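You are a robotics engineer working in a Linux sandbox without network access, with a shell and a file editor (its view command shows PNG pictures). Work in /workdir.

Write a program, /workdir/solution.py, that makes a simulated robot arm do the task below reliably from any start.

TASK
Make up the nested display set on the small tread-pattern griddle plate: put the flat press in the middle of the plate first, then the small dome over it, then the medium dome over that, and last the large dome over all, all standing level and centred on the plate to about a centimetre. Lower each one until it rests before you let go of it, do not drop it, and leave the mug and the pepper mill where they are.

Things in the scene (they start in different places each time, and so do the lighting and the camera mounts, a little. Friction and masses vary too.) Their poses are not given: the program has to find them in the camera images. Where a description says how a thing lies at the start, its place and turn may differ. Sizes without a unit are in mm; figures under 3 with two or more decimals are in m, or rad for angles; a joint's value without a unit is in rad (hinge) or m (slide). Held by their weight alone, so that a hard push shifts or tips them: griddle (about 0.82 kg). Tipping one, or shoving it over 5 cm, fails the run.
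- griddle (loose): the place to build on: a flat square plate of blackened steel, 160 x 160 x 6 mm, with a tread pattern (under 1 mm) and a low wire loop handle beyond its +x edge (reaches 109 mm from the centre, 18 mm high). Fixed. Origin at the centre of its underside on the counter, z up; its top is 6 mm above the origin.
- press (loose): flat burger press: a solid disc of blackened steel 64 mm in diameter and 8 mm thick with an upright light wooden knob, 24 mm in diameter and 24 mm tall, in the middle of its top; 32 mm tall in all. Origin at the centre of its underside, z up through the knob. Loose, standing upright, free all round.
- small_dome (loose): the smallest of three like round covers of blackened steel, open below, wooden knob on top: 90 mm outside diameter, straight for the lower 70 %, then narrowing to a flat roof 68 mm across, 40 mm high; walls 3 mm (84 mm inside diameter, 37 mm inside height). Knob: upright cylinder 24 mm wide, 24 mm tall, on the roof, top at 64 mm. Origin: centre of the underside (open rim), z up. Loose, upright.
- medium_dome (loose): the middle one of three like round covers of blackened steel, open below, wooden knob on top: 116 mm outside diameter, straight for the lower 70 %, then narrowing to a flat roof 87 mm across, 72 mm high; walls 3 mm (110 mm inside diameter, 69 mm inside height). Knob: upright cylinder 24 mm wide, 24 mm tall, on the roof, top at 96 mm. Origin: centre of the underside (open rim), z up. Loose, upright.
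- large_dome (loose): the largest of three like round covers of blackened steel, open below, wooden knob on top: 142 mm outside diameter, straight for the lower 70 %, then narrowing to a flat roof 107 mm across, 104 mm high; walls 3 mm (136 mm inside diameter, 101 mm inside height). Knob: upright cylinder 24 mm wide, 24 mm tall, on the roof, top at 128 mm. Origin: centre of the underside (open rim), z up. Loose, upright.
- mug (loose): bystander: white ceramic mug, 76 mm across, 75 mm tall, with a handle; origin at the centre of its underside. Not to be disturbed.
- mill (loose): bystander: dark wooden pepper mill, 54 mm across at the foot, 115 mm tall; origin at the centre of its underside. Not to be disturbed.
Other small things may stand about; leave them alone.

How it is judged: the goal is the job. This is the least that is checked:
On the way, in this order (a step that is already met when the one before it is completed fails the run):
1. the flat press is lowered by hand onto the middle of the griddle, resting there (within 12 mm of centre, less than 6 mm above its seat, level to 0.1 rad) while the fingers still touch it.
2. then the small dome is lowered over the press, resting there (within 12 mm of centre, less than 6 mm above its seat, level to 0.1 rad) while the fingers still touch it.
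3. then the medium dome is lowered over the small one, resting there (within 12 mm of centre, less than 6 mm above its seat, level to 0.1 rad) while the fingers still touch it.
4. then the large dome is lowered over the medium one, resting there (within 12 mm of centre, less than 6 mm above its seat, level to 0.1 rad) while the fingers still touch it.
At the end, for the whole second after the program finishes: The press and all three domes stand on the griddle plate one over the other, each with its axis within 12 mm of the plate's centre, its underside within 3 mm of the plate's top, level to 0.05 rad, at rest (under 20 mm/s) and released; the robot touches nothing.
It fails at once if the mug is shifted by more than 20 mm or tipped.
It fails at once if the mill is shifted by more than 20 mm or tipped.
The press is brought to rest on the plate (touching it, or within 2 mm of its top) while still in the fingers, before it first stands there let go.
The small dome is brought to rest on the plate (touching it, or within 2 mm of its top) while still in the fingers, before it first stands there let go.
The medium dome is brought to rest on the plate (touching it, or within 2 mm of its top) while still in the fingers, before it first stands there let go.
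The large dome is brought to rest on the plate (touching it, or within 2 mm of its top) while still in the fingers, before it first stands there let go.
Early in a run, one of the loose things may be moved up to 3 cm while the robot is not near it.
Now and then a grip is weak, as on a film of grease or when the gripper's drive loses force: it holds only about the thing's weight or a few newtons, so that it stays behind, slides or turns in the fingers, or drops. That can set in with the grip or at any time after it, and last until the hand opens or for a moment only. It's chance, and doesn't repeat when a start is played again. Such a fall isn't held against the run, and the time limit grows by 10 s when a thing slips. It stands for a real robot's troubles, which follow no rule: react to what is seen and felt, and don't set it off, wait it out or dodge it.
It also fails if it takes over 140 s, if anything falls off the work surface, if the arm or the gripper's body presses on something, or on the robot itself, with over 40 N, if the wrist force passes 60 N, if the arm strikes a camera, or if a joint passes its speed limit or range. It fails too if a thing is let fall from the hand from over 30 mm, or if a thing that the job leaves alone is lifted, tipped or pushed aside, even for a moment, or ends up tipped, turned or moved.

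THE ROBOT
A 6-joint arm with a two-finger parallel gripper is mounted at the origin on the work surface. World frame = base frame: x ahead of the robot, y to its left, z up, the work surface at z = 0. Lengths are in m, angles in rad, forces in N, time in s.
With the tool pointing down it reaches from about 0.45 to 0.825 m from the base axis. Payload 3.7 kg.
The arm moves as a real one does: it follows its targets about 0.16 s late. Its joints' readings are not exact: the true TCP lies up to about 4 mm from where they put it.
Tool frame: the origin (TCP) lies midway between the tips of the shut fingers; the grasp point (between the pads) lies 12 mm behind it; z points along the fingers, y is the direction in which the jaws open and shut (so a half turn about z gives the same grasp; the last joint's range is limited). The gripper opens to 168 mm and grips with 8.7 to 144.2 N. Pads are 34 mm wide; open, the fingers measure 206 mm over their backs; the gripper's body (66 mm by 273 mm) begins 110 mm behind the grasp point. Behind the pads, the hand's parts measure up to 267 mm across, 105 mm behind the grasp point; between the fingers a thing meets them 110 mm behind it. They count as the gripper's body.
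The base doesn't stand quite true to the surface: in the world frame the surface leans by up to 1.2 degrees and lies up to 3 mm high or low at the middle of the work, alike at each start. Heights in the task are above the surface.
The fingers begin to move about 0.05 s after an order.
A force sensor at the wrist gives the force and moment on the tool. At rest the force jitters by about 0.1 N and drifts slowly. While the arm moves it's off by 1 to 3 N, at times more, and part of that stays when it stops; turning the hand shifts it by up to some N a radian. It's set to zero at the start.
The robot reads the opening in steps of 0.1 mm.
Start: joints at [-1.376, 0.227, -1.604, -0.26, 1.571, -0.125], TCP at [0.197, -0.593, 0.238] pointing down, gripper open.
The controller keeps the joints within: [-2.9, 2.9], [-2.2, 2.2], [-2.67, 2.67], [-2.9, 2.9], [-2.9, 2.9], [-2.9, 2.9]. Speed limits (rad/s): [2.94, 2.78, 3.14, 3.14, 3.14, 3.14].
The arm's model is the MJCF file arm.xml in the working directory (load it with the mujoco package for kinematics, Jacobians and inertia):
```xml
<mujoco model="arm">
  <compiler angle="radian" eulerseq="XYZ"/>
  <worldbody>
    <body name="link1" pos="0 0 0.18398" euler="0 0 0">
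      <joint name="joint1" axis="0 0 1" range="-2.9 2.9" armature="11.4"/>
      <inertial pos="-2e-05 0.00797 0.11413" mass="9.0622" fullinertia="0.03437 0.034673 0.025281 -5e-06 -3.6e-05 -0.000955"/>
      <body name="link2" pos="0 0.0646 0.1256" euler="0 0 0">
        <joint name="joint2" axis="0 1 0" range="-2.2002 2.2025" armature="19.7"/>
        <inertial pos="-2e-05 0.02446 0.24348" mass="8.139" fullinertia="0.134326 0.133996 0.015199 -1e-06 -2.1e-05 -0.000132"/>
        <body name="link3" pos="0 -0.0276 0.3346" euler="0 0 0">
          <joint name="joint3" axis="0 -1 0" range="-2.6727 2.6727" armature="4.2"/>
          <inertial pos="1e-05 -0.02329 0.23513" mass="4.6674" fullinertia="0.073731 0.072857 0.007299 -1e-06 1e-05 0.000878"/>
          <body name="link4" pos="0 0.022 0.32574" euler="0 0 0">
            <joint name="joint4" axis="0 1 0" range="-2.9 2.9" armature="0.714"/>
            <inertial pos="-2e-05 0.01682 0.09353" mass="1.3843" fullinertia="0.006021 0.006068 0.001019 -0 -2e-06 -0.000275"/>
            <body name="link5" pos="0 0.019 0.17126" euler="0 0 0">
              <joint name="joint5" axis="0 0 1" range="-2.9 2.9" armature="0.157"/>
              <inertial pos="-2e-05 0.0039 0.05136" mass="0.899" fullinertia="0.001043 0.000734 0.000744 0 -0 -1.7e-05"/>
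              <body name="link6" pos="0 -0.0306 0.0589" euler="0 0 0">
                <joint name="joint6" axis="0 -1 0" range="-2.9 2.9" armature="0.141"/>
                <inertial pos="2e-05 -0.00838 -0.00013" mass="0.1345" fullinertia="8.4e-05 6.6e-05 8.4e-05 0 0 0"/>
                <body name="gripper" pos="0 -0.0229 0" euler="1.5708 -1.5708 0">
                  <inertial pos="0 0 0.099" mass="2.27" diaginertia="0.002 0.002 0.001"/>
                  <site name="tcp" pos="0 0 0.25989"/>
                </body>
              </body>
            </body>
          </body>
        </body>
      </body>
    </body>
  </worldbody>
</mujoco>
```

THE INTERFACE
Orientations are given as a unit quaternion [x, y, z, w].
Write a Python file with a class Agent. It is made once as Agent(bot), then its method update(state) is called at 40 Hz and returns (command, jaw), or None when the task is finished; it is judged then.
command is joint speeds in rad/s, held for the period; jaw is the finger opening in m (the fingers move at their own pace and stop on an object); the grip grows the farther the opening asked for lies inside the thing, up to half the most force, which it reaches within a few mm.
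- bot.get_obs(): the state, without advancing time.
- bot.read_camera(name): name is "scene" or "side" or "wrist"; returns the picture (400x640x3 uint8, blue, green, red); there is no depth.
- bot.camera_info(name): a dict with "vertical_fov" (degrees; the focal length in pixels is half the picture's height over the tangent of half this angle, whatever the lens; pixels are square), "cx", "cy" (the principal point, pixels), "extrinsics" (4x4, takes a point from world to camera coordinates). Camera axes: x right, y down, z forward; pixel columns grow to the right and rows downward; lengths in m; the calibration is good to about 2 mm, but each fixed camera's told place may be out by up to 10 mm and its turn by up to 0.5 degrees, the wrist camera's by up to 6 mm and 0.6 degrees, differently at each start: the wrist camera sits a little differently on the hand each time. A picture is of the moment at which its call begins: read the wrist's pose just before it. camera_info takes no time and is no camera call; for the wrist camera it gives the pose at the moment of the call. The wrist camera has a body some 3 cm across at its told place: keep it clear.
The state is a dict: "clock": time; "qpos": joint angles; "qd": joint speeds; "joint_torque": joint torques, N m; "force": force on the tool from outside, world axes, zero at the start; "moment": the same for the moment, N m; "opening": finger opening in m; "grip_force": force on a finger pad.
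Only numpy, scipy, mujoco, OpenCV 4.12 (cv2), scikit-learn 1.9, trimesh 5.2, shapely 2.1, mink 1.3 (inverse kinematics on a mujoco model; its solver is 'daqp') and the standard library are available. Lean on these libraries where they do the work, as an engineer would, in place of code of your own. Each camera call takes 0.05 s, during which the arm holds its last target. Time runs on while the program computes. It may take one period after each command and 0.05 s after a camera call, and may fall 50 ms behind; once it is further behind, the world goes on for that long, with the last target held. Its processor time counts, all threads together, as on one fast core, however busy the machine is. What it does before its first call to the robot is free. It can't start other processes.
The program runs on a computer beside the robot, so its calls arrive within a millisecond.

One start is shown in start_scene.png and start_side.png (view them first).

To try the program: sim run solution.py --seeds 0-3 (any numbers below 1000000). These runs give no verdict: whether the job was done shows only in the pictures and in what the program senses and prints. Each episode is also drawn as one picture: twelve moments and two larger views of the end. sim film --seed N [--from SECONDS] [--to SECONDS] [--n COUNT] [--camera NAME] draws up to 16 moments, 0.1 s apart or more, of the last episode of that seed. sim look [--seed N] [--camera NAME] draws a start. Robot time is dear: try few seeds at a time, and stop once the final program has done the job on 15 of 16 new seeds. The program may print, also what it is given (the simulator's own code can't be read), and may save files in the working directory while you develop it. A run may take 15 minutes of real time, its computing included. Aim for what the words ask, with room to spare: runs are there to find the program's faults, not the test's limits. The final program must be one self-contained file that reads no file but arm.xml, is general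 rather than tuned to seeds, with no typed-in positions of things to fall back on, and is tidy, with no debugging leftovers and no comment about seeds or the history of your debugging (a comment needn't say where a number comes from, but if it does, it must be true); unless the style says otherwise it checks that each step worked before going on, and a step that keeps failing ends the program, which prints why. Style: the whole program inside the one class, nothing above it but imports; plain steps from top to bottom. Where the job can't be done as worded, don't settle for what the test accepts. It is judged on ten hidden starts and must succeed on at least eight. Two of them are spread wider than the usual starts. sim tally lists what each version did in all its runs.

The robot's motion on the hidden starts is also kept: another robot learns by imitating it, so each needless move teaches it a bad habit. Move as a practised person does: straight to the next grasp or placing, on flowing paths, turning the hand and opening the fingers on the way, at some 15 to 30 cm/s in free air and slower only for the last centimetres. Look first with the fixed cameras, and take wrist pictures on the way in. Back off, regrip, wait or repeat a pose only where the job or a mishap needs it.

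```bash
cd /workdir; ls -la; cat arm.xml | head -5; sim --help; nproc; python -V
```

View /workdir/start_scene.png

View /workdir/start_side.png

```text
total 708
drwxr-xr-x  3 agent agent   4096 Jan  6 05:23 .
drwxr-xr-x 23 root  root    4096 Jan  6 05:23 ..
-rw-r--r--  1 agent agent   2089 Jan  1  1970 arm.xml
drwxr-xr-x  2 agent agent   4096 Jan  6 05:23 pics
-rw-r--r--  1 agent agent 348883 Jan  1  1970 start_scene.png
-rw-r--r--  1 agent agent 355819 Jan  1  1970 start_side.png
<mujoco model="arm">
  <compiler angle="radian" eulerseq="XYZ"/>
  <worldbody>
    <body name="link1" pos="0 0 0.18398" euler="0 0 0">
      <joint name="joint1" axis="0 0 1" range="-2.9 2.9" armature="11.4"/>
usage: sim [-h] {run,look,film,tally} ...

positional arguments:
  {run,look,film,tally}

options:
  -h, --help            show this help message and exit
4
Python 3.13.15
```

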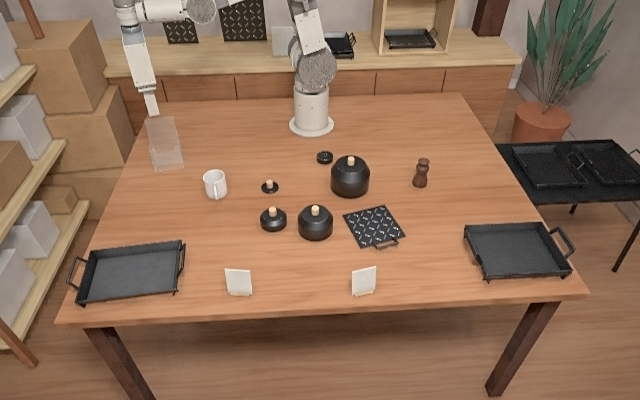

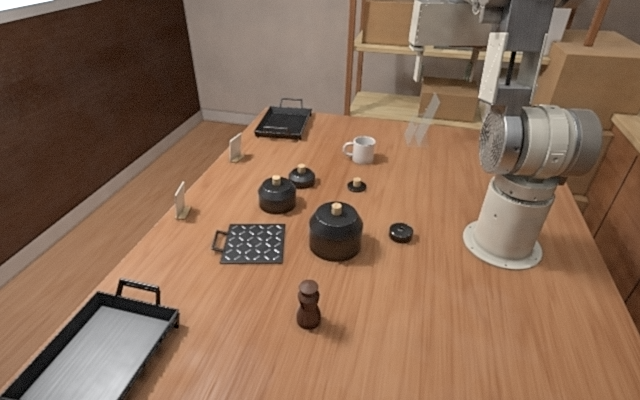

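```bash
cd /workdir; for c in run look film tally; do sim $c --help; done; sim look --seed 1; sim look --seed 2 --camera wrist; ls pics
```

```text
usage: sim run [-h] [--seeds SEEDS] [--film] program

positional arguments:
  program

options:
  -h, --help     show this help message and exit
  --seeds SEEDS
  --film
usage: sim look [-h] [--seed SEED] [--camera CAMERA]

options:
  -h, --help       show this help message and exit
  --seed SEED
  --camera CAMERA
usage: sim film [-h] [--seed SEED] [--from START] [--to STOP] [--n N]
                [--camera CAMERA]

options:
  -h, --help       show this help message and exit
  --seed SEED
  --from START
  --to STOP
  --n N
  --camera CAMERA
usage: sim tally [-h] [program]

positional arguments:
  program

options:
  -h, --help  show this help message and exit
picture: /workdir/pics/look_1.png
picture: /workdir/pics/look_2.png
look_1.png
look_2.png
```

View /workdir/pics/look_1.png

View /workdir/pics/look_2.png

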